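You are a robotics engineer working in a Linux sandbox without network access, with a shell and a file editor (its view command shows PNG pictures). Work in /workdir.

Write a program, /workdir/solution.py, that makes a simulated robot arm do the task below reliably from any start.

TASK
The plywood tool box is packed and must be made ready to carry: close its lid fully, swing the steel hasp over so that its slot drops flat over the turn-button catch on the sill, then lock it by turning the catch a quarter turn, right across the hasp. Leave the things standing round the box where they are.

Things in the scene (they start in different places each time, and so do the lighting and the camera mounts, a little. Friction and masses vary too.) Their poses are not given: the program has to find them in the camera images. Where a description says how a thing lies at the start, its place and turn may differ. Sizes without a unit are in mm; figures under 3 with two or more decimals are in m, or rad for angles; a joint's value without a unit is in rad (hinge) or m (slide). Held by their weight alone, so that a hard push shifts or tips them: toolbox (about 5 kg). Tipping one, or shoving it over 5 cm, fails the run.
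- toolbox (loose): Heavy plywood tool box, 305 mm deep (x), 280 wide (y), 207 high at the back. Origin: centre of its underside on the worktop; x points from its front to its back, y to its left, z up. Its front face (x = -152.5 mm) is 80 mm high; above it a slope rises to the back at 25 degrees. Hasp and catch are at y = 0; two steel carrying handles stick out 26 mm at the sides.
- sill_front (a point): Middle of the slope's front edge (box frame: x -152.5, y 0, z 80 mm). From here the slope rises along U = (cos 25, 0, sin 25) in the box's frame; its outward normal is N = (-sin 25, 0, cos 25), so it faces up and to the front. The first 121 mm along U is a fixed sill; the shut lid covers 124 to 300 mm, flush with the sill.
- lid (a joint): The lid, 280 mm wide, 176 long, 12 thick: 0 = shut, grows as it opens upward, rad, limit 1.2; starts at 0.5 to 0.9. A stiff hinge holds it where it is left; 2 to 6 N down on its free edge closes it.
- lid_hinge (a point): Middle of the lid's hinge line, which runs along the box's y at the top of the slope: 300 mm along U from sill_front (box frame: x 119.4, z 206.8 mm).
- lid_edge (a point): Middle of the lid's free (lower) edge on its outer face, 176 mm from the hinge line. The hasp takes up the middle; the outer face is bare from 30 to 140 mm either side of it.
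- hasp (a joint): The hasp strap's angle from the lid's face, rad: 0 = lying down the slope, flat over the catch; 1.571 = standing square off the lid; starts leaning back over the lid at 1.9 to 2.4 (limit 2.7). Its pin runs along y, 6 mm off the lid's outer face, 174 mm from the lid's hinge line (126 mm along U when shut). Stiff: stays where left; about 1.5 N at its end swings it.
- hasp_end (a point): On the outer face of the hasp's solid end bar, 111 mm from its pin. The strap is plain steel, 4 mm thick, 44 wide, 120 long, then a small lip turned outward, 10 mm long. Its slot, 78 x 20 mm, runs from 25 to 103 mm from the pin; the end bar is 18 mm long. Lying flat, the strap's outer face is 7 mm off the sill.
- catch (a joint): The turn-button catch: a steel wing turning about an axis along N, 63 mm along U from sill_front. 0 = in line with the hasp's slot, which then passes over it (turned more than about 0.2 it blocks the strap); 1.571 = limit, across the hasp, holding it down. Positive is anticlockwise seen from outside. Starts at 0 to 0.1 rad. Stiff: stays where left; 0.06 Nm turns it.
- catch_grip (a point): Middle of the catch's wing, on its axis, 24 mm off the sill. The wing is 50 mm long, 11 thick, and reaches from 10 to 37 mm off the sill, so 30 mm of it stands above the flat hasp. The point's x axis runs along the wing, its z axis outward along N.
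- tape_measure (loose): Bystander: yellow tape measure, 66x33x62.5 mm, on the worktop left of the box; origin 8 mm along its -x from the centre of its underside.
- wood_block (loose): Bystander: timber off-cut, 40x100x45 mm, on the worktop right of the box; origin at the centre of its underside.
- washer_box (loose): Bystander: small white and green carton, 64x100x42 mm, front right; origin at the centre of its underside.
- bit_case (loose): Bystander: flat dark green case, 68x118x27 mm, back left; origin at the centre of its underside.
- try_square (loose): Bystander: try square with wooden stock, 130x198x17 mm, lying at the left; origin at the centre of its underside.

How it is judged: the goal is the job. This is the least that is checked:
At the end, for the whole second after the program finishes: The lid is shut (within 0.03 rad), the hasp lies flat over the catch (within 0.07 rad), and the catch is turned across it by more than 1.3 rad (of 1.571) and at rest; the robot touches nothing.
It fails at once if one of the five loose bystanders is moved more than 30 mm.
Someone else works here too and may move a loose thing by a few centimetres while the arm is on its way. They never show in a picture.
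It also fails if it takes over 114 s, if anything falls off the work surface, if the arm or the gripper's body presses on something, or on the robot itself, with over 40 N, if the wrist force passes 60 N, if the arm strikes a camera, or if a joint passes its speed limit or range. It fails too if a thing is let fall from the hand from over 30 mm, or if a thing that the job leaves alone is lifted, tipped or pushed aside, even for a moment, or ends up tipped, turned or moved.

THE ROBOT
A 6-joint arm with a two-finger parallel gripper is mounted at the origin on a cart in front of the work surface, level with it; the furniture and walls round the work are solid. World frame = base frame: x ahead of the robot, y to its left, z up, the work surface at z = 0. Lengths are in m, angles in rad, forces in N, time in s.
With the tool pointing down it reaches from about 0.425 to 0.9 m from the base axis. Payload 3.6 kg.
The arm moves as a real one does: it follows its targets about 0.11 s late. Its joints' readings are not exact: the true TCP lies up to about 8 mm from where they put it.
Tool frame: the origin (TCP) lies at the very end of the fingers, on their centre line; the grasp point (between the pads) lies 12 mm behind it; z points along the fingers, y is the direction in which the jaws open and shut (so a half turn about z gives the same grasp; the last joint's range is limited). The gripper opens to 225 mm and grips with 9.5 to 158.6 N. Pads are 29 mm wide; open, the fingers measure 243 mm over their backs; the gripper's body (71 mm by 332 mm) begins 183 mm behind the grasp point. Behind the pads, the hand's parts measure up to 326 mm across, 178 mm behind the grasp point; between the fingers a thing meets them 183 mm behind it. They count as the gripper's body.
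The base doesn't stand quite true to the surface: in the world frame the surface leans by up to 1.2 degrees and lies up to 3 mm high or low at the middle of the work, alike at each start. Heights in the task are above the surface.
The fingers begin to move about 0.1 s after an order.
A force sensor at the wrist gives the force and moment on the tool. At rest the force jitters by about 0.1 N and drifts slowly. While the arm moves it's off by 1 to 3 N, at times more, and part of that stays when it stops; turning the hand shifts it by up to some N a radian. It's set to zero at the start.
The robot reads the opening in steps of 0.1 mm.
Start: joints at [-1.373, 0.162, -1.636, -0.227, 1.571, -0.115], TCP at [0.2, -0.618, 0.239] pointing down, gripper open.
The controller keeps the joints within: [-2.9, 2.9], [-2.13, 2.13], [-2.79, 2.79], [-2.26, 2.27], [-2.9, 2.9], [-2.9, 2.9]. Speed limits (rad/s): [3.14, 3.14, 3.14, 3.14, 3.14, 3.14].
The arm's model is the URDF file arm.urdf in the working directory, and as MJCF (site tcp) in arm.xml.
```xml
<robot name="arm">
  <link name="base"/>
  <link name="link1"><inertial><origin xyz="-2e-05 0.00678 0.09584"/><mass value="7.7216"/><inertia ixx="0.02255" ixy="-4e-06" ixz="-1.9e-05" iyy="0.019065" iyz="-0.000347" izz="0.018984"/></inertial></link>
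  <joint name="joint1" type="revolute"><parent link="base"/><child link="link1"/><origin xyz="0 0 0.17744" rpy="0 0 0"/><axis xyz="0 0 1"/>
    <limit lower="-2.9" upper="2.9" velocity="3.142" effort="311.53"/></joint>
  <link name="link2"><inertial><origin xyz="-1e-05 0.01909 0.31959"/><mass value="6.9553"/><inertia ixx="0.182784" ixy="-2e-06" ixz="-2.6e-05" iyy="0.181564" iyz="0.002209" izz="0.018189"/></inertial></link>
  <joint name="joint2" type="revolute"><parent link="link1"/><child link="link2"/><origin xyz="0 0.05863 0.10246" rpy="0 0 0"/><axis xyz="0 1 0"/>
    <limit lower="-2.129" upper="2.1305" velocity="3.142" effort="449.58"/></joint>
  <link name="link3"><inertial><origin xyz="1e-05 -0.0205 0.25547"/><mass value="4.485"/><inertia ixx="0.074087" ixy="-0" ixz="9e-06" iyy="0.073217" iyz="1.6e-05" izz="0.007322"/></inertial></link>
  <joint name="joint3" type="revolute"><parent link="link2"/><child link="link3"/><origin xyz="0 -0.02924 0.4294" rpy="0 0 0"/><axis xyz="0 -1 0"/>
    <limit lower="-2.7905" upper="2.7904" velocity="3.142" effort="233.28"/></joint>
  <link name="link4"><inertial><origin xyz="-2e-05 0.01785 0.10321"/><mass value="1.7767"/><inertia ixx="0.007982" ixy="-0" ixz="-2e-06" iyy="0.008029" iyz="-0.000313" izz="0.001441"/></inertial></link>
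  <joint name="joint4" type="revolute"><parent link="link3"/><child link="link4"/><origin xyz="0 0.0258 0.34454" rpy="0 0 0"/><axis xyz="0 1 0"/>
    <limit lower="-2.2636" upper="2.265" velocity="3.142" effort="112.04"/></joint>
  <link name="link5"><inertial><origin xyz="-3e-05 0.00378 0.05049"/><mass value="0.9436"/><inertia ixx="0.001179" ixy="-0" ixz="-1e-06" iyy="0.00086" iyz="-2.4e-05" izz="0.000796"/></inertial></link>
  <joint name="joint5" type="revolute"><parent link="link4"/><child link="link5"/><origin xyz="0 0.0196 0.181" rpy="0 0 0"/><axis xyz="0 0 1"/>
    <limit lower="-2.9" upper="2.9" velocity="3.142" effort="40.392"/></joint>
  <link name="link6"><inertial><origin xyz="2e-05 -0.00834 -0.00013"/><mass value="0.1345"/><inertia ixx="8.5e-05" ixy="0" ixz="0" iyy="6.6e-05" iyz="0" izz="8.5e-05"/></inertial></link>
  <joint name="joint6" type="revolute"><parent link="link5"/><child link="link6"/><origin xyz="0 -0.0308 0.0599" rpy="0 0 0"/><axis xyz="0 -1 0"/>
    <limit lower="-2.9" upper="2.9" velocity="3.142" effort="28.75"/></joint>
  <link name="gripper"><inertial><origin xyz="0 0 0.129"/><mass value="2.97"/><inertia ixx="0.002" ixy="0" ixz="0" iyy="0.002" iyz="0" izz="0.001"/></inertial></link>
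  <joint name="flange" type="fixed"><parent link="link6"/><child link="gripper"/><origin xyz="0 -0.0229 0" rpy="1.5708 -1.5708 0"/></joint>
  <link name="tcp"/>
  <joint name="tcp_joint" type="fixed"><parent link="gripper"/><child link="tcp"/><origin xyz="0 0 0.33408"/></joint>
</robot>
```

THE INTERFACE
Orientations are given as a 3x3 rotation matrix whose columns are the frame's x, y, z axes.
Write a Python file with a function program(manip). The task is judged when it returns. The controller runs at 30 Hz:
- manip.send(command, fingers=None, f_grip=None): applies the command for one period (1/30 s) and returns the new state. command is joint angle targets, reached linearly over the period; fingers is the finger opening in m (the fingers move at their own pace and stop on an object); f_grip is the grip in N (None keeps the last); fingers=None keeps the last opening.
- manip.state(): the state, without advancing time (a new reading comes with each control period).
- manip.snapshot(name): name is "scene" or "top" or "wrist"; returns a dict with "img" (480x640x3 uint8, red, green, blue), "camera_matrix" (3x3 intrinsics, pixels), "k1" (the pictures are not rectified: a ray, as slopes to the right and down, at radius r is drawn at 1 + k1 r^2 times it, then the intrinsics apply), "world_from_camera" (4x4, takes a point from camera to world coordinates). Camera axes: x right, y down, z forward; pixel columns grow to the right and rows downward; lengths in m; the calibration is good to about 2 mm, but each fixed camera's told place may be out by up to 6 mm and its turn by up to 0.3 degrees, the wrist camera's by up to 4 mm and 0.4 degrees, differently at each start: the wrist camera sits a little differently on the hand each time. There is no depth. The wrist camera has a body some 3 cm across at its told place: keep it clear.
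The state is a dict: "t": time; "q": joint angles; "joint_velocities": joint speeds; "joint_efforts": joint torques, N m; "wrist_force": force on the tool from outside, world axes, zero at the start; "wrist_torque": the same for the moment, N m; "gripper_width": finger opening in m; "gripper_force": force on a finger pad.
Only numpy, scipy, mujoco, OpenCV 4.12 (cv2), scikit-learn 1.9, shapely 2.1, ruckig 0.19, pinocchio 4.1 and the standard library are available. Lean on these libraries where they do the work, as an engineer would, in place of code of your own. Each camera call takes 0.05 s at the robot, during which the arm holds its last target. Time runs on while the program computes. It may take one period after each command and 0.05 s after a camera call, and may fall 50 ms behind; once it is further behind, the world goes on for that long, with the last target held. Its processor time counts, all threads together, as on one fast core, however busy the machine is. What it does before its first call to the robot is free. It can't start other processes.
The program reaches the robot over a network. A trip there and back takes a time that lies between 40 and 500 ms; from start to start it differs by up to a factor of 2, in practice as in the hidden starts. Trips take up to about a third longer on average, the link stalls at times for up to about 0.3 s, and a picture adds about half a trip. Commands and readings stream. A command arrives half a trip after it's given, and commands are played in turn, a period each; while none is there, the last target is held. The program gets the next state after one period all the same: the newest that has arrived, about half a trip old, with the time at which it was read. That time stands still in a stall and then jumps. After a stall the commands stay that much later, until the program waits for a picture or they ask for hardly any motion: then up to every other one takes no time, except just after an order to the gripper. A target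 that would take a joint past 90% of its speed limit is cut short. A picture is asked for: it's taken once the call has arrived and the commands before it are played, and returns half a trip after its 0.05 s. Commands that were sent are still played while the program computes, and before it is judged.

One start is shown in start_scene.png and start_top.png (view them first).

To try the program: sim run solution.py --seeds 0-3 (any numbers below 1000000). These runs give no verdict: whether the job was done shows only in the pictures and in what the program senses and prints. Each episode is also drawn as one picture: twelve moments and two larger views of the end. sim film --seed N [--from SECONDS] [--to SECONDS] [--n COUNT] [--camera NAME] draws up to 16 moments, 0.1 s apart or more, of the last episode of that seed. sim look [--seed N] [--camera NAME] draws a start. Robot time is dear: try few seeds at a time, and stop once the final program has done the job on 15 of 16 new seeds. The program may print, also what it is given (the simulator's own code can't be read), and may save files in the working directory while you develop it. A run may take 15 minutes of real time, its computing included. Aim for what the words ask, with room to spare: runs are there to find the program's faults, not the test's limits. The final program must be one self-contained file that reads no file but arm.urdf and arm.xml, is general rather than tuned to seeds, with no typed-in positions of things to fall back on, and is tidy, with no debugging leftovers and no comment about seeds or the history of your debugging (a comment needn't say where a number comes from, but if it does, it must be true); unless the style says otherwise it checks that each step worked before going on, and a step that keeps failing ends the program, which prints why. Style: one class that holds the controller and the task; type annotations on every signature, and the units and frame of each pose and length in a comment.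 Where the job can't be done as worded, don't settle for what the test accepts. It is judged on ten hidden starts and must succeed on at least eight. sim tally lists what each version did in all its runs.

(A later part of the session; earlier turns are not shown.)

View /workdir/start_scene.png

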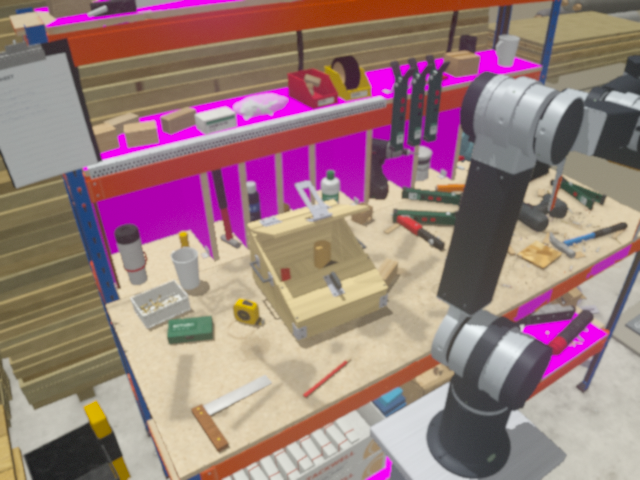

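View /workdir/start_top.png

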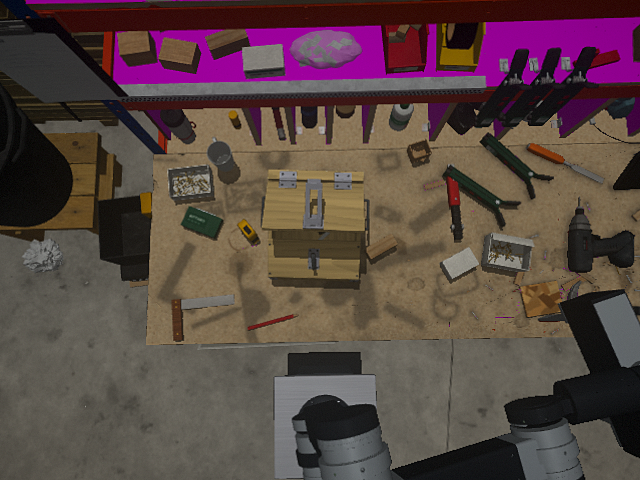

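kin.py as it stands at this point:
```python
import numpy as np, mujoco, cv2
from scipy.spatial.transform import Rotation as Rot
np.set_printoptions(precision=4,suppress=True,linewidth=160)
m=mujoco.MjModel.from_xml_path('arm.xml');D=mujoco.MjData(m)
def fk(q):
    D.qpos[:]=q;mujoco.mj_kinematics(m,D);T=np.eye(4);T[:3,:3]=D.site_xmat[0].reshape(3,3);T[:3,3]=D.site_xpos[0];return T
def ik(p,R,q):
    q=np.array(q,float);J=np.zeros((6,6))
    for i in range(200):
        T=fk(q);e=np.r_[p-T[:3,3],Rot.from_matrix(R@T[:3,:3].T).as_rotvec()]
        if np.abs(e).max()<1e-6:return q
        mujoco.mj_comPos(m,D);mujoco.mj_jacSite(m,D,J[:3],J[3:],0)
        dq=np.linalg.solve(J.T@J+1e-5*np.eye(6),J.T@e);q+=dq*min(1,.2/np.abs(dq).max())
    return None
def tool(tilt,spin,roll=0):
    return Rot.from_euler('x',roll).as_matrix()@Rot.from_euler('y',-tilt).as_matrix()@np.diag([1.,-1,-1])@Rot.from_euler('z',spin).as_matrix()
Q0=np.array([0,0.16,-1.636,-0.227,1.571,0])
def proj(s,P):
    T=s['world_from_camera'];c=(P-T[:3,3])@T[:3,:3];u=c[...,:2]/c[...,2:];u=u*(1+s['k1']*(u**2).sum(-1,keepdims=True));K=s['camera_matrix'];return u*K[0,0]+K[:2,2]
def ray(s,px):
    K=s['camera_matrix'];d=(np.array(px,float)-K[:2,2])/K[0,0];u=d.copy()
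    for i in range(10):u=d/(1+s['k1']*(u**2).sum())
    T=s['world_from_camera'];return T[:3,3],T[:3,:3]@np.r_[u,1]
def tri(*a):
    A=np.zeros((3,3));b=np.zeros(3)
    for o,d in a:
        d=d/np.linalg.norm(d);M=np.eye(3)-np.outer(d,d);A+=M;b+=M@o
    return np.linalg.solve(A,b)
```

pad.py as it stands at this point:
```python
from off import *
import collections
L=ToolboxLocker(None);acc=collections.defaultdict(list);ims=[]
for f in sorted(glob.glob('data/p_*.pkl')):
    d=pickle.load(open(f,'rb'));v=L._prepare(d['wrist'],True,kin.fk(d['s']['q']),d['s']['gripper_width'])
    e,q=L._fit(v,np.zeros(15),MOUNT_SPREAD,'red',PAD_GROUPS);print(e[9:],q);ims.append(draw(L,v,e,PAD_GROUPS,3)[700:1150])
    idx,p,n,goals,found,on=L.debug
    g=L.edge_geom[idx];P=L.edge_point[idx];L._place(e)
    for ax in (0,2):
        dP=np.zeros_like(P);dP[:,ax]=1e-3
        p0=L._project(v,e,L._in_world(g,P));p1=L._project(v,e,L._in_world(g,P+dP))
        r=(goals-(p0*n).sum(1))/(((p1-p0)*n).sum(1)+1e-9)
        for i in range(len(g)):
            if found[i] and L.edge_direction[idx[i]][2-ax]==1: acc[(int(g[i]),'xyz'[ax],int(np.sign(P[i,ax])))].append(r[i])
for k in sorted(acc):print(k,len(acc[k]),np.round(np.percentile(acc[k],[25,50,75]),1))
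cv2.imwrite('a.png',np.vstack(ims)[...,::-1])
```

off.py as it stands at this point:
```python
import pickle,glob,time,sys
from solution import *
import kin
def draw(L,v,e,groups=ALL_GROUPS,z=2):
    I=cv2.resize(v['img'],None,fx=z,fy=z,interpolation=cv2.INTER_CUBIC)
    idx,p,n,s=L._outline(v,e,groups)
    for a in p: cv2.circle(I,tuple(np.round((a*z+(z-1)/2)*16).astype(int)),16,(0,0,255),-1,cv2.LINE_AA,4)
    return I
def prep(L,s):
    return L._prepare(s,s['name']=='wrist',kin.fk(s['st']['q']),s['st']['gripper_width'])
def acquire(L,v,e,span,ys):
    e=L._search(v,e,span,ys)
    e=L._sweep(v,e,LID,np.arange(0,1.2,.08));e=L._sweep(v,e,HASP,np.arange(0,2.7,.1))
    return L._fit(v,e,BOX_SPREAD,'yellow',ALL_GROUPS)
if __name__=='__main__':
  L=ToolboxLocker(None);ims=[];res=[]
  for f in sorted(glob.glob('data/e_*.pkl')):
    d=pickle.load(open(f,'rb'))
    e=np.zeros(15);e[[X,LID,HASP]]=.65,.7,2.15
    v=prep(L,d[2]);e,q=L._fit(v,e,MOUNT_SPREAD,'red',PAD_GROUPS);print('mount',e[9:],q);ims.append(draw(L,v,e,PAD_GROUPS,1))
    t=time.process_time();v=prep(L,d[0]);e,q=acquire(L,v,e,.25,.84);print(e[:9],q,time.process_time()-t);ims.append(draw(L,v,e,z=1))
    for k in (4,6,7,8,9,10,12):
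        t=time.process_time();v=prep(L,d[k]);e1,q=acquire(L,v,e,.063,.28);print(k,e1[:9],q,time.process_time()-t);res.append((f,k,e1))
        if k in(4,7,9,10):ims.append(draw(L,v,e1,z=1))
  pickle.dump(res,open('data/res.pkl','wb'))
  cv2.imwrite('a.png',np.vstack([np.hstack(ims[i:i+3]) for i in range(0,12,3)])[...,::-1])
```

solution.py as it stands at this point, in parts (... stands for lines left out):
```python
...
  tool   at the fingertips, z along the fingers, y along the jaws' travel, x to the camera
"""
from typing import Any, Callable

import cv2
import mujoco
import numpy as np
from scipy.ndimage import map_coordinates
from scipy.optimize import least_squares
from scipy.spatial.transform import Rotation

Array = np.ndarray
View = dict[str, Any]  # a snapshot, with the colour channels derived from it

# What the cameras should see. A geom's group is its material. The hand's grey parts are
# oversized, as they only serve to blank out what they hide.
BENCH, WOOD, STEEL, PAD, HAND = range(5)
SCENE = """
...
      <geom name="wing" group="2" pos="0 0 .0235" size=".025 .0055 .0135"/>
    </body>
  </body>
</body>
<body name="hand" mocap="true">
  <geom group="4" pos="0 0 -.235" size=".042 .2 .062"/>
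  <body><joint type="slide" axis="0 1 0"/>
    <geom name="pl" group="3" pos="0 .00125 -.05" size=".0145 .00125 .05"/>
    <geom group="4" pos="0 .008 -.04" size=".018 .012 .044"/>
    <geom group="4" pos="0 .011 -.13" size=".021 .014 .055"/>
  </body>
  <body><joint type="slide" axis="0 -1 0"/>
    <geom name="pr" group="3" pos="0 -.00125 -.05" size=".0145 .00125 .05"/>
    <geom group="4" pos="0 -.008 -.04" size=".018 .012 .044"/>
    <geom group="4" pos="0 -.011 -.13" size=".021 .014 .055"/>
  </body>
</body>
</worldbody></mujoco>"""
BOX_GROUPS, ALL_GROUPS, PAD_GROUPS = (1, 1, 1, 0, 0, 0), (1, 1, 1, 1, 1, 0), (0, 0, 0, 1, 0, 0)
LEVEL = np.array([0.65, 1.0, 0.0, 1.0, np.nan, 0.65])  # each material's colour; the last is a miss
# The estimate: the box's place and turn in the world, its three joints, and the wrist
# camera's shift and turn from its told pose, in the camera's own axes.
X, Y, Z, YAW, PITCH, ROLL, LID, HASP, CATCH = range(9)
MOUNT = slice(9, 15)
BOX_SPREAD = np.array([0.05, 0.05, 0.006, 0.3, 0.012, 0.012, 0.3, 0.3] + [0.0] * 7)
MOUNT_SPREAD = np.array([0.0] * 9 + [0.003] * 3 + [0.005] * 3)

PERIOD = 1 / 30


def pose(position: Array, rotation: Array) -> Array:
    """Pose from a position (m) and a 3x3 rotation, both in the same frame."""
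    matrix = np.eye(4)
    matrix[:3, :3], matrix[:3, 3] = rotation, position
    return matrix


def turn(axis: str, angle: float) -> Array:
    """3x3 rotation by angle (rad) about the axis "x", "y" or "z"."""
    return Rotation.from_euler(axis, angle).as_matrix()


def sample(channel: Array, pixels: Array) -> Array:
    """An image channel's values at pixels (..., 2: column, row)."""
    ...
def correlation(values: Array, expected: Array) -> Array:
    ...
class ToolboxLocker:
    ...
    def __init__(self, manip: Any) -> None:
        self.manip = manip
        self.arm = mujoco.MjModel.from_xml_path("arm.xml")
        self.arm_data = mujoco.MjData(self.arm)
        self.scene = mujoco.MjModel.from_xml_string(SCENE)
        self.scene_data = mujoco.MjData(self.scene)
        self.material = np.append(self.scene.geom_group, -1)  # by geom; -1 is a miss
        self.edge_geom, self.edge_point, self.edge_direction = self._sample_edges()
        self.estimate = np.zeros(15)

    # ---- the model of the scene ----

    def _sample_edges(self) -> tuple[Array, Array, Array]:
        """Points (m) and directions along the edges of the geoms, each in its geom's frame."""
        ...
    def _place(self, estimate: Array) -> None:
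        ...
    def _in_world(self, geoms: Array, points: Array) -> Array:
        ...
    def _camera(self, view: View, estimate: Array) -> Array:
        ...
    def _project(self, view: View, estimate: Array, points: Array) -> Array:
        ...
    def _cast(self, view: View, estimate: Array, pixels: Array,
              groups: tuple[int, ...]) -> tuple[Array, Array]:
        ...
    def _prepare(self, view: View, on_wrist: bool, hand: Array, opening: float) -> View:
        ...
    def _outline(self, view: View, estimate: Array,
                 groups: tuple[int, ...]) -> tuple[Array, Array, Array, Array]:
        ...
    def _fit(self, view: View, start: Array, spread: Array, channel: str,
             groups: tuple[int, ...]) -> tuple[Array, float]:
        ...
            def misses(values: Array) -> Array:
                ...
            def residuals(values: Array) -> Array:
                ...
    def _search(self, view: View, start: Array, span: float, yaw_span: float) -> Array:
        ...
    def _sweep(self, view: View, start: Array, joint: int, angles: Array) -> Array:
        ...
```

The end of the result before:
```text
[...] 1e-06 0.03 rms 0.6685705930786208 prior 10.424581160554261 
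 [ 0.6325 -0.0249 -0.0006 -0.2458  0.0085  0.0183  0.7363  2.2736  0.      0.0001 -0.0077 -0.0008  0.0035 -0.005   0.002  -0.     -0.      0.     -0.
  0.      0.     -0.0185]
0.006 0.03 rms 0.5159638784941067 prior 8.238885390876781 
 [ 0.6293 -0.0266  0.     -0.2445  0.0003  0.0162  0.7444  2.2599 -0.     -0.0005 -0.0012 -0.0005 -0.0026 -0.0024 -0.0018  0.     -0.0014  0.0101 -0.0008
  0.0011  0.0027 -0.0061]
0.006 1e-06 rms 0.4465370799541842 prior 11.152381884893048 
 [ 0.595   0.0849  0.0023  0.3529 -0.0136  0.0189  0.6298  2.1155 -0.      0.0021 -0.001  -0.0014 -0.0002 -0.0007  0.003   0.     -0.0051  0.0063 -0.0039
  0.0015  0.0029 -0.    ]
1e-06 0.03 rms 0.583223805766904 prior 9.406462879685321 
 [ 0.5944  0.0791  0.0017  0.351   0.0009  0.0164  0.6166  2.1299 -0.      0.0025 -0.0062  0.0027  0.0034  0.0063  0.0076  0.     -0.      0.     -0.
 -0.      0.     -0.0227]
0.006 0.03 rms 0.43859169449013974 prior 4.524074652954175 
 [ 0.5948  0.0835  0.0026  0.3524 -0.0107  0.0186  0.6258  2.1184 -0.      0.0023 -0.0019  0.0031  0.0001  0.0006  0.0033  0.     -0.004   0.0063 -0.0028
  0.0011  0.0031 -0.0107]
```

```bash
cd /workdir; python - <<'E'
s=open('solution.py').read()
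s=s.replace('.00125 -.05" size=".0145 .00125 .05"','.00125 -.0515" size=".0135 .00125 .0495"')
s=s.replace('''PERIOD = 1 / 30
''','''PERIOD = 1 / 30
SLOPE = np.radians(25)
TILT = 0.15  # the fingers point this far forward of straight down while they push
ELBOW_LIMIT = 2.55  # folding joint 3 further brings the wrist close to the upper arm
HALF_TIP = 0.0145  # half the fingertip's length along the tool's x
HASP_GAP = 0.02  # opening that puts one finger on each rail of the hasp
BUMP = 18.0  # force that stops any move
SHUT, FLAT, LOCKED = 0.02, 0.05, 1.45  # the lid, hasp and catch angles that count as done
TRIES = 3
TIME_LIMIT = 108.0
''')
s=s.replace('''        self.estimate = np.zeros(15)
''','''        self.estimate = np.zeros(15)
        self.state = manip.state()
        self.target = np.array(self.state["q"])  # the joint angles last commanded
        self.opening = float(self.state["gripper_width"])  # the opening last commanded
        self.tare = np.zeros(3)  # the wrist force with nothing touched, world axes
''')
s+='''
    def _catch_angle(self, view: View) -> float:
        """The catch angle at which the model's wing covers the darkest pixels."""
        centre = self._project(view, self.estimate, self._frame("catch")[:3] @ (0, 0, 0.024, 1))
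        grid = np.mgrid[-36:37:1.5, -36:37:1.5].reshape(2, -1).T + centre
        materials = self.material[self._cast(view, self.estimate, grid, ALL_GROUPS)[0]]
        grid = grid[materials < PAD]
        shade = sample(view["light"] + 2 * view["yellow"], grid)
        angles = np.arange(-0.3, 1.9, 0.03)
        candidate, shades = self.estimate.copy(), []
        for candidate[CATCH] in angles:
            geoms = self._cast(view, candidate, grid, BOX_GROUPS)[0]
            on_wing = geoms == self.scene.geom("wing").id
            shades.append(shade[on_wing].mean() if on_wing.any() else np.inf)
        return float(angles[np.argmin(shades)])

    # ---- looking ----

    def _frame(self, name: str, lid: float | None = None, hasp: float | None = None) -> Array:
        """World pose of a body of the box, with the lid and hasp as estimated or as given."""
        estimate = self.estimate.copy()
        estimate[LID] = estimate[LID] if lid is None else lid
        estimate[HASP] = estimate[HASP] if hasp is None else hasp
        self._place(estimate)
        body = self.scene_data.body(name)
        return pose(body.xpos, body.xmat.reshape(3, 3))

    def _picture(self, camera: str) -> View:
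        """A picture taken with the arm at rest."""
        self._settle()
        view = self.manip.snapshot(camera)
        self.state = self.manip.state()
        return self._prepare(view, camera == "wrist", self._tool(self.state["q"]),
                             self.state["gripper_width"])

    def _calibrate(self) -> bool:
        """Find the wrist camera's true mount from where it sees the finger pads."""
        self.estimate, match = self._fit(self._picture("wrist"), np.zeros(15), MOUNT_SPREAD,
                                         "red", PAD_GROUPS)
        return match > 0.5

    def _acquire(self, view: View, start: Array, span: float, yaw_span: float,
                 joints_known: bool) -> tuple[Array, float]:
        """Search for the box within span (m) and yaw_span (rad) of start, then fit it."""
        estimate = self._search(view, start, span, yaw_span)
        if not joints_known:
            estimate = self._sweep(view, estimate, LID, np.arange(0, 1.21, 0.08))
            estimate = self._sweep(view, estimate, HASP, np.arange(0, 2.71, 0.1))
        return self._fit(view, estimate, BOX_SPREAD, "yellow", ALL_GROUPS)

    def _find_box(self) -> bool:
        """Search the arm's reach for the box in the top camera's picture."""
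        start = self.estimate.copy()
        start[[X, Y, Z, YAW, LID, HASP]] = 0.66, 0, 0, 0, 0.7, 2.15  # the middles of the ranges
        self.estimate, match = self._acquire(self._picture("top"), start, 0.24, 0.84, False)
        return match > 0.7

    def _look(self, joints_known: bool) -> View | None:
        """Update the estimate from the wrist camera; None if the box was not recognised."""
        view = self._picture("wrist")
        fits = [self._fit(view, self.estimate, BOX_SPREAD, "yellow", ALL_GROUPS)]
        if fits[0][1] < 0.85 or not joints_known:
            fits.append(self._acquire(view, self.estimate, 0.07, 0.28, joints_known))
        estimate, match = max(fits, key=lambda fit: fit[1])
        if match < 0.7:
            return None
        self.estimate = estimate
        return view

    def _box_stayed(self) -> bool:
        """Look from close by, and tell whether the box is still about where it was."""
        before = self._frame("catch")[:3, 3]
        seen = self._look(joints_known=True) is not None
        return seen and np.linalg.norm(self._frame("catch")[:3, 3] - before) < 0.012

    # ---- the arm ----

    def _tool(self, joints: Array) -> Array:
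        """The tool's world pose at the joint angles."""
        self.arm_data.qpos[:] = joints
        mujoco.mj_kinematics(self.arm, self.arm_data)
        return pose(self.arm_data.site_xpos[0], self.arm_data.site_xmat[0].reshape(3, 3))

    def _solve(self, goal: Array, joints: Array) -> Array:
        """Joint angles near joints that put the tool at goal (world pose)."""
        jacobian = np.zeros((6, 6))
        for _ in range(60):
            tool = self._tool(joints)
            error = np.r_[goal[:3, 3] - tool[:3, 3],
                          cv2.Rodrigues(goal[:3, :3] @ tool[:3, :3].T)[0].ravel()]
            if np.abs(error).max() < 2e-5:
                return joints
            mujoco.mj_comPos(self.arm, self.arm_data)
            mujoco.mj_jacSite(self.arm, self.arm_data, jacobian[:3], jacobian[3:], 0)
            step = np.linalg.solve(jacobian, error)
            joints = joints + step * min(1.0, 0.2 / np.abs(step).max())
        raise RuntimeError(f"the arm cannot reach {goal[:3, 3].round(3)}")

    def _send(self, joints: Array) -> None:
        """Command the joint angles and the opening for one period, with the lightest grip."""
        if self.state["t"] > TIME_LIMIT:
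            raise RuntimeError("out of time")
        self.target = joints
        self.state = self.manip.send(joints, fingers=self.opening, f_grip=9.5)

    def _force(self) -> Array:
        """The force on the tool from contact, world axes."""
        return self.state["wrist_force"] - self.tare

    def _settle(self) -> None:
        """Hold still until the readings show that the arm and fingers have stopped on target."""
        for _ in range(75):
            if (np.abs(self.state["q"] - self.target).max() < 0.002
                    and np.abs(self.state["joint_velocities"]).max() < 0.006
                    and abs(self.state["gripper_width"] - self.opening) < 0.002):
                return
            self._send(self.target)

    def _zero_force(self) -> None:
        """Take the present force, with the tool at rest and clear of things, as none."""
        self._settle()
        self.tare = np.array(self.state["wrist_force"])

    def _play(self, path: Array, stop: Callable[[], bool]) -> bool:
        """Send the joint path, a row per period; True if it was played to its end.

        Once stop() holds, the arm goes back to where it was when that reading was taken,
        which undoes the commands that were still on their way.
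        """
        if (np.abs(path) > self.arm.jnt_range[:, 1] - 0.03).any():
            raise RuntimeError("the move would take a joint out of its range")
        for joints in path:
            self._send(joints)
            if stop():
                count = 3 + int(np.abs(self.state["q"] - joints).max() / 0.01)
                for back in np.linspace(joints, self.state["q"], count)[1:]:
                    self._send(back)
                return False
        return True

    def _move(self, *goals: Array, speed: float = 0.25) -> bool:
        """Take the tool through goals (world poses) on straight lines; False if it bumped.

        speed is the mean speed (m/s), with a radian of turn counted as 0.2 m.
        """
        poses = np.array([self._tool(self.target), *goals])
        rotations = Rotation.from_matrix(poses[:, :3, :3])
        legs = (np.linalg.norm(np.diff(poses[:, :3, 3], axis=0), axis=1)
                + 0.2 * (rotations[1:] * rotations[:-1].inv()).magnitude() + 1e-6)
        knots = np.r_[0, np.cumsum(legs)]
        phase = np.linspace(0, 1, int((0.35 + knots[-1] / speed) / PERIOD))[1:]
        along = knots[-1] * (1 - np.cos(np.pi * phase)) / 2
        path = [self.target]
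        for position, rotation in zip(make_interp_spline(knots, poses[:, :3, 3], k=1)(along),
                                      Slerp(knots, rotations)(along).as_matrix()):
            path.append(self._solve(pose(position, rotation), path[-1]))
        return self._play(np.array(path[1:]), lambda: np.linalg.norm(self._force()) > BUMP)

    def _press(self, force: float) -> bool:
        """Creep into the slope until it pushes back with force; False if it never does."""
        normal = self._frame("slope")[:3, 2]
        travel, speed = 0.014, 0.002
        goal = self._tool(self.target)
        goal[:3, 3] -= travel * normal
        path = np.linspace(self.target, self._solve(goal, self.target),
                           int(travel / speed / PERIOD))
        return not self._play(path, lambda: self._force() @ normal > force)

    # ---- the task ----

    def _attitude(self, tilt: float = TILT) -> Array:
        """Tool rotation (world) with the jaws along the box's y, tilt forward of straight down."""
        return turn("z", self.estimate[YAW]) @ turn("y", -tilt) @ turn("x", np.pi)

    def _touching(self, face: Array, point: tuple[float, float, float]) -> Array:
        """Tool pose (world) with the fingertips resting on a face, centred over a point of it.

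        face is a world pose whose z is the face's normal; point (m) is in that frame.
        """
        attitude, normal = self._attitude(), face[:3, 2]
        overhang = HALF_TIP * abs(attitude[:, 0] @ normal)
        return pose(face[:3] @ (*point, 1) + overhang * normal, attitude)

    def _clear_of_box(self, tool: Array) -> Array:
        """The tool pose (world) drawn back along its fingers until it is above the whole box."""
        top = max((self._frame("hasp")[:3] @ (-0.13, 0, 0, 1))[2], self._frame("lid")[2, 3])
        rise = max(0.0, top + 0.05 - tool[2, 3])
        return pose(tool[:3, 3] + tool[:3, 2] * rise / tool[2, 2], tool[:3, :3])

    def _survey(self) -> bool:
        """Rise clear of the box, look at it from above and measure its pose and joints."""
        self.tare = np.array(self.state["wrist_force"]) * 0 + self.tare
        self._move(self._clear_of_box(self._tool(self.target)), speed=0.2)
        self.opening = 0.1
        above = self._clear_of_box(pose(self._frame("box")[:3] @ (-0.03, 0, 0.26, 1),
                                        self._attitude()))
        if not self._move(above, speed=0.35):
            return False
        view = self._look(joints_known=False)
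        if view is None:
            return False
        self._zero_force()
        if self.estimate[HASP] < FLAT:
            self.estimate[CATCH] = self._catch_angle(view)
        return True

    def _shut_lid(self) -> None:
        """Push the lid down along its arc, beside the hasp, and press it home."""
        side = 0.08 if self.estimate[YAW] < 0 else -0.08  # the side further from the arm's base

        def on_lid(angle: float) -> Array:
            """Tool pose (world) on the lid at that angle."""
            return self._touching(self._frame("lid", lid=angle), (-0.145, side, 0))

        self.opening = 0.01
        hover = on_lid(self.estimate[LID] + 0.15)
        if not (self._move(self._clear_of_box(hover)) and self._move(hover, speed=0.15)
                and self._box_stayed()):
            return
        self._zero_force()
        if self.estimate[LID] > 0.2:
            if not self._move(*map(on_lid, np.linspace(self.estimate[LID], 0.2, 8)), speed=0.06):
                return
            self.estimate[LID] = 0.2
            if not self._box_stayed():
                return
        if self._move(on_lid(0.04), speed=0.03) and self._press(14.0):
            self.estimate[LID] = 0.0

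    def _lay_hasp(self) -> None:
        """Push the hasp over from behind, along its arc, and press its end bar down."""

        def on_hasp(angle: float) -> Array:
            """Tool pose (world) on the strap at that angle, nearer its end the lower it is."""
            radius = np.interp(angle, (0.4, 1.5), (0.116, 0.098))
            return self._touching(self._frame("hasp", hasp=angle), (-radius, 0, 0.001))

        def behind_hasp() -> Array:
            """Tool pose (world) a little way off the strap's outer face."""
            if self.estimate[HASP] < 1.5:
                return on_hasp(self.estimate[HASP] + 0.3)
            lip = self._frame("hasp")[:3] @ (-0.13, 0, 0.007, 1)
            return pose(lip + self._attitude() @ (HALF_TIP + 0.018, 0, 0.03), self._attitude())

        self.opening = HASP_GAP
        if not (self._move(self._clear_of_box(behind_hasp())) and self._box_stayed()):
            return
        self._zero_force()
        if not self._move(behind_hasp(), speed=0.1):
            return
        if self.estimate[HASP] > 0.5:
            arc = np.linspace(min(self.estimate[HASP], 1.8), 0.5, 16)
            if not self._move(*map(on_hasp, arc), speed=0.08):
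                return
            self.estimate[HASP] = 0.5
            if not self._box_stayed():
                return
        arc = np.linspace(self.estimate[HASP], 0.06, 5)
        if self._move(*map(on_hasp, arc), speed=0.04) and self._press(8.0):
            self.estimate[HASP] = 0.0

    def _turn_catch(self) -> None:
        """Set the jaws round the wing like a spanner and turn it to its stop.

        The elbow cannot fold far enough to bring the fingers square to the slope, so they
        lean as far as it allows, and the jaws keep a little play for the rest.
        """

        def on_wing(tilt: float, lift: float) -> Array:
            """Tool pose (world) round the wing, drawn back by lift (m) along the fingers."""
            attitude = self._attitude(tilt) @ turn("z", -self.estimate[CATCH])
            middle = self._frame("catch")[:3] @ (0, 0, 0.028, 1)
            return pose(middle + attitude[:, 2] * (0.009 - lift), attitude)

        tilt = next((t for t in np.arange(SLOPE, 0, -0.02)
                     if abs(self._solve(on_wing(t, 0), self.target)[2]) < ELBOW_LIMIT), 0.0)
        self.opening = 0.04
        if not (self._move(on_wing(tilt, 0.045), speed=0.15) and self._box_stayed()):
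            return
        self._zero_force()
        if not self._move(on_wing(tilt, 0.025), on_wing(tilt, 0), speed=0.04):
            return
        self.opening = 0.016
        self._settle()
        axis = self._tool(self.target)[:3, 2]
        torque = np.array(self.state["wrist_torque"])
        remaining = np.pi / 2 - self.estimate[CATCH]
        spins = np.r_[np.linspace(0, remaining - 0.1, 75), remaining + np.linspace(-0.1, 0.3, 90)]
        self._play(self.target - np.outer(spins, np.eye(6)[5]),
                   lambda: ((self.state["wrist_torque"] - torque) @ axis > 0.25
                            or np.linalg.norm(self._force()) > BUMP))
        self.opening = 0.04
        self._settle()

    def _insist(self, step: Callable[[], bool], failure: str) -> None:
        """Repeat a step until it succeeds, or give up with the reason."""
        if not any(step() for _ in range(TRIES)):
            raise RuntimeError(failure)

    def run(self) -> None:
        """Do the job, checking with the wrist camera after every step."""
        self._insist(self._calibrate, "the wrist camera does not see the finger pads")
        self._insist(self._find_box, "the top camera does not show the box")
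        tries = {self._shut_lid: 0, self._lay_hasp: 0, self._turn_catch: 0}
        while True:
            self._insist(self._survey, "the wrist camera does not show the box")
            lid, hasp, catch = self.estimate[[LID, HASP, CATCH]]
            print(f"{self.state['t']:.0f} s: lid {lid:.3f}, hasp {hasp:.3f}, catch {catch:.2f} rad")
            if lid > SHUT:
                step, failure = self._shut_lid, "the lid will not shut"
            elif hasp > FLAT:
                step, failure = self._lay_hasp, "the hasp will not lie flat"
            elif catch < LOCKED:
                step, failure = self._turn_catch, "the catch will not turn across"
            else:
                return
            if tries[step] == TRIES:
                raise RuntimeError(failure)
            tries[step] += 1
            step()


def program(manip: Any) -> None:
    """Lock the tool box, or print why that could not be done."""
    try:
        ToolboxLocker(manip).run()
        print("The box is shut and locked.")
    except RuntimeError as error:
        print(f"Stopped: {error}.")
'''
s=s.replace('''        self.tare = np.array(self.state["wrist_force"]) * 0 + self.tare\n''','')
s=s.replace("from scipy.ndimage","from scipy.interpolate import make_interp_spline\nfrom scipy.ndimage").replace("import Rotation\n","import Rotation, Slerp\n")
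open('solution.py','w').write(s)
E
cat > devtail.py <<'E'

import pickle,time
np.set_printoptions(precision=4,suppress=True,linewidth=170)
class Dev(ToolboxLocker):
    def __init__(s,m):
        s.log=[];s.pics=[];s.phase='';super().__init__(m)
    def _send(s,j):
        super()._send(j);s.log.append(dict(s.state,target=j.copy(),tare=s.tare.copy(),phase=s.phase,opening=s.opening))
    def _picture(s,c):
        v=super()._picture(c);s.pics.append(dict({k:v[k] for k in('img','camera_matrix','k1','world_from_camera')},name=c,st=s.state,before=s.estimate.copy(),phase=s.phase));return v
    def _fit(s,*a):
        e,q=super()._fit(*a);s.pics[-1].setdefault('fits',[]).append((e.copy(),q));return e,q
    def _look(s,joints_known):
        r=super()._look(joints_known);s.pics[-1]['after']=s.estimate.copy()
        if VERBOSE or r is None:print('  look %.1f'%s.state['t'],s.phase,s.estimate[:8],[round(q,2) for e,q in s.pics[-1]['fits']])
        return r
    def _press(s,f):
        p=s.phase;s.phase+='/press';r=super()._press(f);s.phase=p
        T=s._tool(s.target);S=s._frame('slope');l=np.linalg.inv(S)@T
        print('  press',p,r,'tip height mm %.1f'%(1e3*(l[2,3]-HALF_TIP*abs(l[2,0]))));return r
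    def _move(s,*a,**k):
        r=super()._move(*a,**k)
        if not r:print('  BUMP',s.phase,s.state['t'],s._force())
        return r
for _n in ('_survey','_shut_lid','_lay_hasp','_turn_catch'):
    def _w(s,_n=_n):
        s.phase=_n;return getattr(ToolboxLocker,_n)(s)
    setattr(Dev,_n,_w)
def program(manip):
    d=Dev(manip)
    try:
        d.run();print('DONE')
    except RuntimeError as e:print('STOPPED',e)
    finally:
        fn='data/r_%d.pkl'%(time.time()*1000);print(fn,'box',d.estimate[[0,1,3]],'mount',d.estimate[9:12])
        print('  peakF',{p:round(max(float(np.linalg.norm(l['wrist_force']-l['tare'])) for l in d.log if l['phase']==p),1) for p in dict.fromkeys(l['phase'] for l in d.log)})
        pickle.dump((d.log,d.pics),open(fn,'wb'))
E
sed -i 's/L=ToolboxLocker(None)/L=ToolboxLocker(M())/' off.py pad.py resid.py bund.py
sed -i 's/^import kin$/import kin\nclass M:\n    def state(s):return dict(q=kin.Q0,gripper_width=.2,t=0)/' off.py
python pad.py
(cat solution.py; echo VERBOSE=True; cat devtail.py) > dev.py; sim run dev.py --seeds 1
```

```text
[ 0.0001 -0.0003  0.0039  0.0005  0.0002  0.0011] 1.0
[-0.0007 -0.0022  0.0025  0.0012  0.0005  0.0034] 1.0
[ 0.0024 -0.0014  0.0024  0.0013  0.001   0.0025] 1.0
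[-0.0006 -0.0022  0.0012  0.002  -0.0018 -0.0013] 1.0
(21, 'x', -1) 96 [0.5 0.6 0.7]
(21, 'x', 1) 96 [-0.4 -0.3 -0.3]
(21, 'z', -1) 24 [-0.2 -0.1  0. ]
(21, 'z', 1) 24 [0.4 0.5 0.9]
(24, 'x', -1) 96 [0.  0.2 0.4]
(24, 'x', 1) 96 [-0.2 -0.2 -0. ]
(24, 'z', -1) 24 [-0.4 -0.4 -0.2]
(24, 'z', 1) 24 [0.5 0.9 1.1]
seed 1: ran (19.13 s, 0.99 s of it while the program computed)
  peaks (forces smoothed over 0.04 s; joint_speed as a share of its limit): {'wrist_N': 21.94, 'joint_speed': 0.24}
  printed:
      look 7.4 _survey [ 0.5888  0.0829 -0.01    0.3574 -0.0071  0.0212  0.6287  2.1354] [0.92, 0.92]
    7 s: lid 0.629, hasp 2.135, catch 0.00 rad
      look 11.1 _shut_lid [ 0.5885  0.0829 -0.0086  0.3552 -0.0059  0.0172  0.6234  2.1402] [0.91]
      look 14.4 _shut_lid [ 0.5888  0.0839 -0.0091  0.3582 -0.0073  0.022   0.1893  2.1247] [0.86]
      press _shut_lid True tip height mm 4.2
      BUMP _survey 16.925 [-13.1271   0.6007  16.8857]
      BUMP _survey 16.9917 [-12.2983   0.4292  16.6135]
      BUMP _survey 17.1083 [-12.5689   0.2718  17.6611]
      BUMP _survey 17.2167 [-11.9047   0.2938  17.5098]
      BUMP _survey 17.3083 [-12.2533   0.3702  17.792 ]
      BUMP _survey 17.375 [-12.3367   0.3023  17.797 ]
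    STOPPED the wrist camera does not show the box
    data/r_1799222585394.pkl box [0.5888 0.0839 0.3582] mount [ 0.0024 -0.0015  0.0025]
      peakF {'_survey': 22.1, '_shut_lid': 4.6, '_shut_lid/press': 17.6}
seed 1 drawn, picture: /workdir/pics/film_7_1.png
1 run
```

```bash
cd /workdir; cat > lg.py <<'E'
import pickle,sys,glob,kin,numpy as np
f=sys.argv[1] if sys.argv[1]!='-' else sorted(glob.glob('data/r_*'))[-1]
log,pics=pickle.load(open(f,'rb'))
a,b,st=float(sys.argv[2]),float(sys.argv[3]),int(sys.argv[4])
np.set_printoptions(precision=2,suppress=True,linewidth=200)
for l in [l for l in log if a<=l['t']<=b][::st]:
    T=kin.fk(l['q']);G=kin.fk(l['target'])
    print('%.2f'%l['t'],l['phase'],T[:3,3]*1e3,'d',(G-T)[:3,3]*1e3,'F',l['wrist_force']-l['tare'],'Tz %.3f'%(l['wrist_torque']@T[:3,2]),'q6 %.3f %.3f'%(l['q'][5],l['target'][5]),'w %.1f %.1f'%(l['gripper_width']*1e3,l['gripper_force']))
E
python lg.py - 11 19 4
```

View /workdir/pics/film_7_1.png

```text
11.12 _shut_lid [603.05  -3.1  250.09] d [-0.08 -0.05 -0.23] F [ 0.08 -0.04  0.05] Tz -0.115 q6 -0.532 -0.532 w 10.0 0.0
11.22 _shut_lid [603.04  -3.1  250.1 ] d [-0.66 -0.12 -1.94] F [0.09 0.02 0.18] Tz -0.109 q6 -0.532 -0.532 w 10.0 0.0
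11.35 _shut_lid [603.05  -3.1  250.1 ] d [-2.   -0.31 -5.84] F [ 0.1  -0.09 -0.07] Tz -0.115 q6 -0.532 -0.532 w 10.0 0.0
11.53 _shut_lid [603.03  -3.09 249.85] d [ -3.98  -0.58 -11.45] F [ 0.29 -0.15 -0.6 ] Tz -0.116 q6 -0.532 -0.533 w 10.0 0.0
11.67 _shut_lid [602.61  -3.03 248.9 ] d [ -6.13  -1.01 -18.  ] F [-0.25 -0.46 -0.07] Tz -0.121 q6 -0.532 -0.533 w 10.0 0.0
11.80 _shut_lid [601.87  -2.89 246.42] d [ -7.41  -1.56 -24.62] F [0.2  0.24 0.4 ] Tz -0.110 q6 -0.532 -0.534 w 10.0 0.0
11.93 _shut_lid [600.42  -2.63 242.14] d [ -7.28  -2.12 -30.45] F [ 0.34 -0.06  0.85] Tz -0.111 q6 -0.532 -0.535 w 10.0 0.0
12.03 _shut_lid [598.71  -2.32 237.19] d [ -6.23  -2.49 -35.9 ] F [ 0.7  -0.24  0.41] Tz -0.106 q6 -0.532 -0.536 w 10.0 0.0
12.19 _shut_lid [596.18  -2.41 228.85] d [ -3.68  -2.21 -37.6 ] F [0.34 1.9  3.04] Tz -0.097 q6 -0.532 -0.535 w 10.0 0.8
12.32 _shut_lid [594.25  -3.51 219.25] d [ -1.15  -0.72 -37.1 ] F [1.55 0.63 1.18] Tz -0.088 q6 -0.532 -0.535 w 10.0 0.8
12.46 _shut_lid [592.96  -4.38 208.72] d [  1.07   0.63 -34.18] F [0.5  1.47 2.06] Tz -0.102 q6 -0.532 -0.533 w 10.0 0.8
12.58 _shut_lid [592.47  -4.72 198.91] d [  2.49   1.42 -30.1 ] F [0.94 1.56 1.5 ] Tz -0.083 q6 -0.533 -0.532 w 10.0 0.8
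12.73 _shut_lid [592.49  -4.77 189.92] d [  3.15   1.79 -24.67] F [-0.84  0.68  3.18] Tz -0.094 q6 -0.534 -0.531 w 10.0 0.8
12.87 _shut_lid [593.14  -4.9  181.81] d [  2.72   2.02 -17.76] F [0.62 0.96 1.12] Tz -0.094 q6 -0.534 -0.531 w 10.0 0.7
12.99 _shut_lid [593.95  -5.05 174.72] d [  1.92   2.17 -10.67] F [0.6  0.62 1.93] Tz -0.123 q6 -0.534 -0.531 w 10.0 0.9
13.14 _shut_lid [594.96  -5.23 168.4 ] d [ 0.9   2.35 -4.36] F [-0.08  1.19  2.12] Tz -0.136 q6 -0.534 -0.531 w 10.0 0.8
13.28 _shut_lid [595.65  -4.59 165.19] d [ 0.21  1.71 -1.14] F [ 0.4  -1.37  1.16] Tz -0.093 q6 -0.534 -0.531 w 10.0 0.8
13.39 _shut_lid [595.8   -3.89 164.13] d [ 0.07  1.01 -0.08] F [-0.36 -1.44  1.05] Tz -0.091 q6 -0.534 -0.531 w 10.0 0.8
13.53 _shut_lid [595.86  -3.32 164.06] d [ 0.    0.43 -0.02] F [-0.61 -1.59  1.52] Tz -0.101 q6 -0.534 -0.531 w 10.0 0.8
13.68 _shut_lid [595.87  -3.01 164.06] d [-0.01  0.13 -0.02] F [-0.41 -1.8   1.43] Tz -0.109 q6 -0.534 -0.531 w 10.0 0.8
13.80 _shut_lid [595.86  -2.9  164.06] d [ 0.    0.02 -0.01] F [-0.58 -1.78  1.33] Tz -0.124 q6 -0.532 -0.531 w 10.0 0.8
14.57 _shut_lid [595.85  -2.85 164.05] d [ 0.25  0.08 -0.8 ] F [-0.89 -1.75  1.31] Tz -0.091 q6 -0.531 -0.531 w 10.0 0.8
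14.75 _shut_lid [595.86  -2.86 164.06] d [ 0.93  0.39 -3.08] F [-0.65 -1.78  1.24] Tz -0.096 q6 -0.531 -0.531 w 10.0 0.8
14.88 _shut_lid [595.86  -2.86 164.06] d [ 1.95  0.83 -6.47] F [-0.67 -1.64  1.26] Tz -0.104 q6 -0.531 -0.530 w 10.0 0.8
15.00 _shut_lid [595.89  -2.86 164.03] d [  3.14   1.37 -10.44] F [-1.48 -1.64  2.45] Tz -0.115 q6 -0.531 -0.529 w 10.0 0.9
15.15 _shut_lid [596.32  -2.68 162.76] d [  3.92   1.71 -13.17] F [-1.14 -1.85  1.61] Tz -0.111 q6 -0.531 -0.529 w 10.0 0.9
15.26 _shut_lid [596.88  -2.39 160.75] d [  4.39   1.87 -14.56] F [-1.17 -1.47  1.27] Tz -0.104 q6 -0.531 -0.528 w 10.0 0.9
15.42 _shut_lid [598.09  -1.81 156.6 ] d [  3.86   1.59 -12.68] F [-0.7  -2.28  2.05] Tz -0.102 q6 -0.530 -0.527 w 10.0 0.9
15.53 _shut_lid [599.18  -1.34 153.11] d [ 3.01  1.22 -9.99] F [-1.03 -1.52  1.55] Tz -0.095 q6 -0.529 -0.527 w 10.0 0.9
15.65 _shut_lid/press [600.32  -0.84 149.76] d [ 1.96  0.76 -6.82] F [-0.59 -1.49  1.45] Tz -0.086 q6 -0.528 -0.527 w 10.0 1.0
15.82 _shut_lid/press [601.66  -0.25 145.84] d [ 0.72  0.21 -3.14] F [ 0.69 -0.9   1.43] Tz -0.091 q6 -0.528 -0.527 w 10.0 0.9
15.90 _shut_lid/press [602.04  -0.03 144.51] d [ 0.46  0.04 -2.05] F [ 0.76 -0.59  1.73] Tz -0.075 q6 -0.528 -0.527 w 10.0 0.9
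16.07 _shut_lid/press [602.31   0.15 143.23] d [ 0.29 -0.1  -1.01] F [ 0.44 -0.49  2.13] Tz -0.094 q6 -0.527 -0.527 w 10.0 0.9
16.21 _shut_lid/press [602.41   0.18 143.01] d [ 0.31 -0.08 -1.04] F [ 0.39 -0.36  2.37] Tz -0.106 q6 -0.527 -0.527 w 10.0 0.9
16.35 _shut_lid/press [602.42   0.09 142.71] d [ 0.41  0.05 -0.97] F [0.26 0.32 2.49] Tz -0.107 q6 -0.527 -0.527 w 10.0 0.9
16.47 _shut_lid/press [602.57   0.11 142.59] d [ 0.36  0.08 -1.09] F [-1.19  0.48  4.46] Tz -0.114 q6 -0.527 -0.527 w 10.0 2.2
16.61 _shut_lid/press [602.71   0.12 142.43] d [ 0.33  0.11 -1.18] F [-4.5   0.47  8.03] Tz -0.155 q6 -0.527 -0.526 w 10.0 4.4
16.75 _shut_lid/press [602.84   0.11 142.32] d [ 0.32  0.16 -1.31] F [-8.83  0.65 12.37] Tz -0.160 q6 -0.527 -0.526 w 10.0 7.0
16.88 _survey [602.93   0.12 142.21] d [-0.08 -0.01  0.25] F [-13.     0.54  16.37] Tz -0.203 q6 -0.527 -0.527 w 10.0 9.8
16.99 _survey [603.14   0.13 142.2 ] d [-0.09 -0.01 -0.01] F [-12.3    0.43  16.61] Tz -0.200 q6 -0.527 -0.527 w 10.0 9.7
17.16 _survey [603.49   0.14 142.15] d [-0.48  0.24  0.69] F [-12.5    0.39  18.1 ] Tz -0.219 q6 -0.527 -0.526 w 10.0 10.5
17.27 _survey [603.59   0.13 142.15] d [-0.08 -0.    0.18] F [-12.38   0.36  18.01] Tz -0.216 q6 -0.527 -0.527 w 10.0 10.4
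17.38 _survey [603.59   0.12 142.16] d [-0.    0.01 -0.01] F [-12.34   0.3   17.8 ] Tz -0.200 q6 -0.527 -0.527 w 10.0 10.4
```

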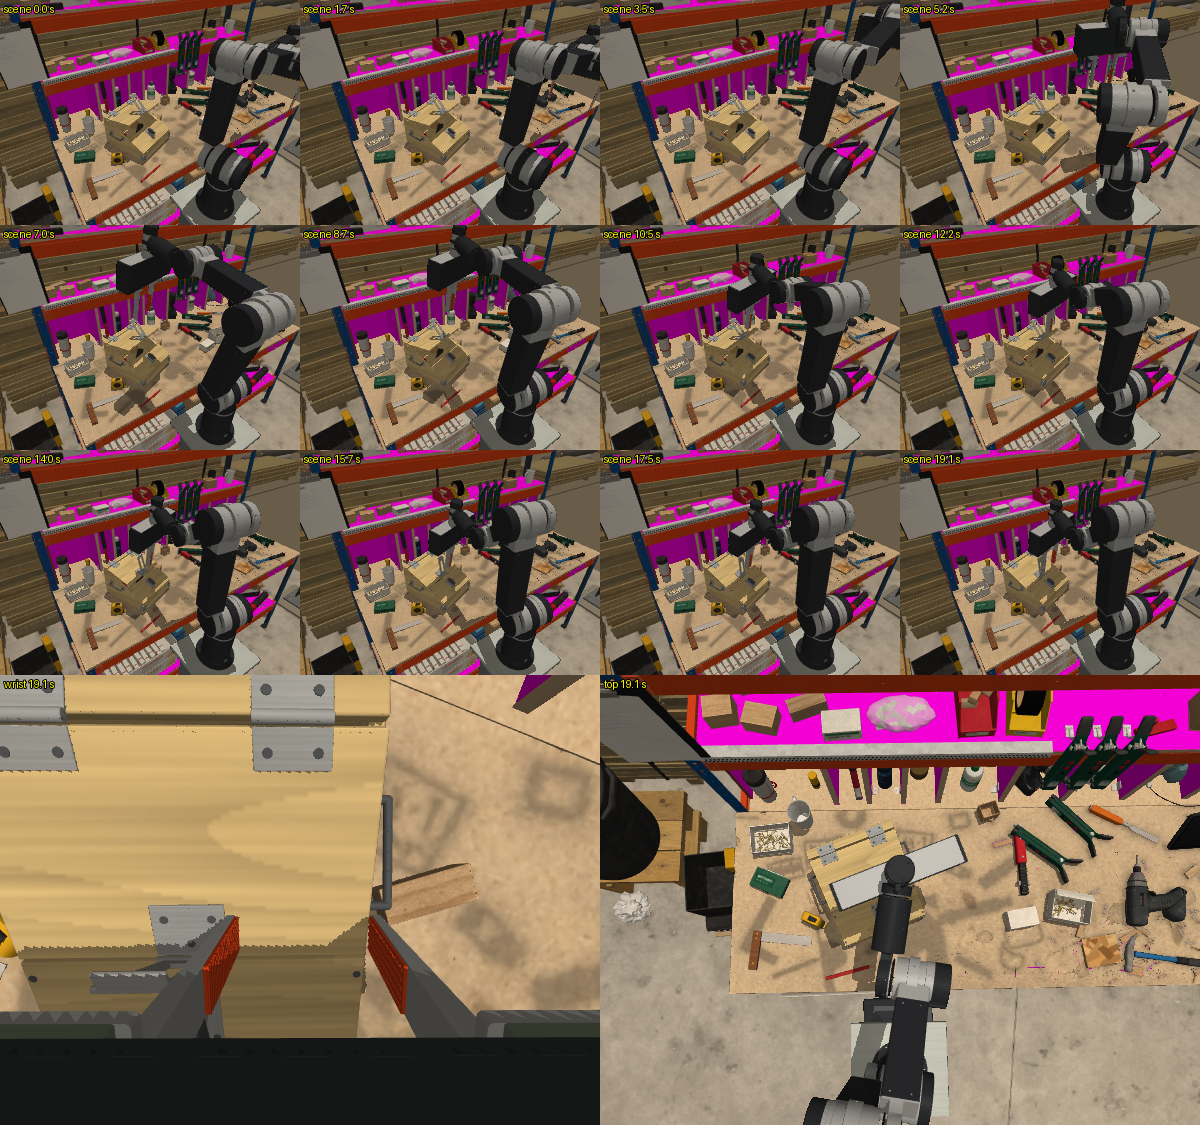

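```bash
cd /workdir; python - <<'E'
s=open('solution.py').read()
a=s.index('    def _press(');b=s.index('    # ---- the task')
s=s[:a]+'''    def _press(self, force: float) -> bool:
        """Creep into the slope until it pushes back with force, then ease off; False if never.

        The arm is stiff and its readings are late, so the command may lead the last reading
        by no more than LEAD: that bounds the force however slow the link is.
        """
        normal = self._frame("slope")[:3, 2]
        goal = self._tool(self.target)
        end = goal[:3, 3] @ normal - 2 * STANDOFF
        deadline = self.state["t"] + 15.0
        while self._force() @ normal < force:
            height = goal[:3, 3] @ normal
            if height < end or self.state["t"] > deadline:
                return False
            lead = self._tool(self.state["q"])[:3, 3] @ normal - height
            goal[:3, 3] -= normal * np.clip(LEAD - lead, 0, 0.003 * PERIOD)
            self._send(self._solve(goal, self.target))
        goal[:3, 3] += 0.004 * normal
        self._play(np.linspace(self.target, self._solve(goal, self.target), 9)[1:], lambda: False)
        return True

'''+s[b:]
s=s.replace('''        return self._play(np.array(path[1:]), lambda: np.linalg.norm(self._force()) > BUMP)''','''        limit = BUMP + np.linalg.norm(self._force()) * leaving
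        return self._play(np.array(path[1:]), lambda: np.linalg.norm(self._force()) > limit)''')
s=s.replace("speed: float = 0.25) -> bool:","speed: float = 0.25, leaving: bool = False) -> bool:")
s=s.replace('''counted as 0.2 m.
''','''counted as 0.2 m. When leaving a
        contact, the force already there does not count as a bump.
''')
s=s.replace('''        self._move(self._clear_of_box(self._tool(self.target)), speed=0.2)
''','''        self._settle()
        if not self._move(self._clear_of_box(self._tool(self.target)), speed=0.2, leaving=True):
            return False
''')
s=s.replace("BUMP = 18.0","STANDOFF = 0.009  # a press starts this far off the surface\nLEAD = 0.0009\nBUMP = 18.0")
s=s.replace("on_lid(0.04), speed=0.03) and self._press(14.0)","on_lid(STANDOFF / 0.145), speed=0.03) and self._press(12.0)")
s=s.replace("[HASP], 0.06, 5)","[HASP], STANDOFF / 0.105, 5)").replace("_press(8.0)","_press(7.0)")
s=s.replace('.00125 -.0515" size=".0135 .00125 .0495"','.00125 -.0505" size=".0132 .00125 .0495"')
open('solution.py','w').write(s)
s=open('devtail.py').read()
s=s.replace("T=s._tool(s.target);","T=s._tool(s.state['q']);").replace("r=super()._press(f);s.phase=p","n=len(s.log);r=super()._press(f);s.phase=p;nn=s._frame('slope')[:3,2];c=[l for l in s.log[n:] if (l['wrist_force']-l['tare'])@nn>f]").replace("T=s._tool(s.state['q']);","T=s._tool((c[0] if c else s.state)['q']);")
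open('devtail.py','w').write(s)
E
(cat solution.py; echo VERBOSE=True; cat devtail.py) > dev.py; sim run dev.py --seeds 1
```

```text
seed 1: stopped at 60.69 s: the force at the wrist passed 60 N (60.69 s, 2.42 s of it while the program computed)
  peaks (forces smoothed over 0.04 s; joint_speed as a share of its limit): {'wrist_N': 61.92, 'joint_speed': 0.57}
  printed:
      look 7.4 _survey [ 0.5888  0.0828 -0.0107  0.3575 -0.0065  0.021   0.6275  2.1359] [0.92, 0.92]
    7 s: lid 0.628, hasp 2.136, catch 0.00 rad
      look 11.1 _shut_lid [ 0.5885  0.083  -0.0095  0.3553 -0.0057  0.0171  0.6228  2.1406] [0.9]
      look 14.4 _shut_lid [ 0.5884  0.0843 -0.01    0.3582 -0.0062  0.0242  0.182   2.1234] [0.84, 0.84]
      press _shut_lid True tip height mm 5.2
      look 24.2 _survey [ 0.5876  0.0829 -0.0096  0.3577  0.0005  0.022  -0.0113  2.3232] [0.94, 0.95]
    24 s: lid -0.011, hasp 2.323, catch 0.00 rad
      look 26.5 _lay_hasp [ 0.5879  0.0826 -0.0096  0.3578  0.0004  0.0231  0.0094  2.3232] [0.94]
      look 32.2 _lay_hasp [ 0.5882  0.0845 -0.0102  0.3587  0.0032  0.022   0.0015  0.4091] [0.84, 0.83]
      press _lay_hasp True tip height mm 13.1
      look 41.8 _survey [ 0.5876  0.0828 -0.0098  0.3573  0.0019  0.022   0.0026  0.0082] [0.91, 0.91]
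    42 s: lid 0.003, hasp 0.008, catch 0.06 rad
      look 44.6 _turn_catch [ 0.588   0.0838 -0.0107  0.3582  0.0049  0.0212  0.008  -0.0213] [0.86]
      look 56.1 _survey [ 0.5864  0.0831 -0.0097  0.3557  0.0029  0.0229  0.0013  0.0112] [0.92, 0.91]
    56 s: lid 0.001, hasp 0.011, catch -0.24 rad
      look 59.1 _turn_catch [ 0.5869  0.0842 -0.0108  0.3549  0.0045  0.0227  0.0076 -0.0159] [0.84, 0.84]
    data/r_1799222662769.pkl box [0.5869 0.0842 0.3549] mount [ 0.0023 -0.0015  0.0033]
      peakF {'_survey': 19.5, '_shut_lid': 5.3, '_shut_lid/press': 21.1, '_lay_hasp': 6.6, '_lay_hasp/press': 13.8, '_turn_catch': 7.4}
seed 1 drawn, picture: /workdir/pics/film_8_1.png
1 run
```

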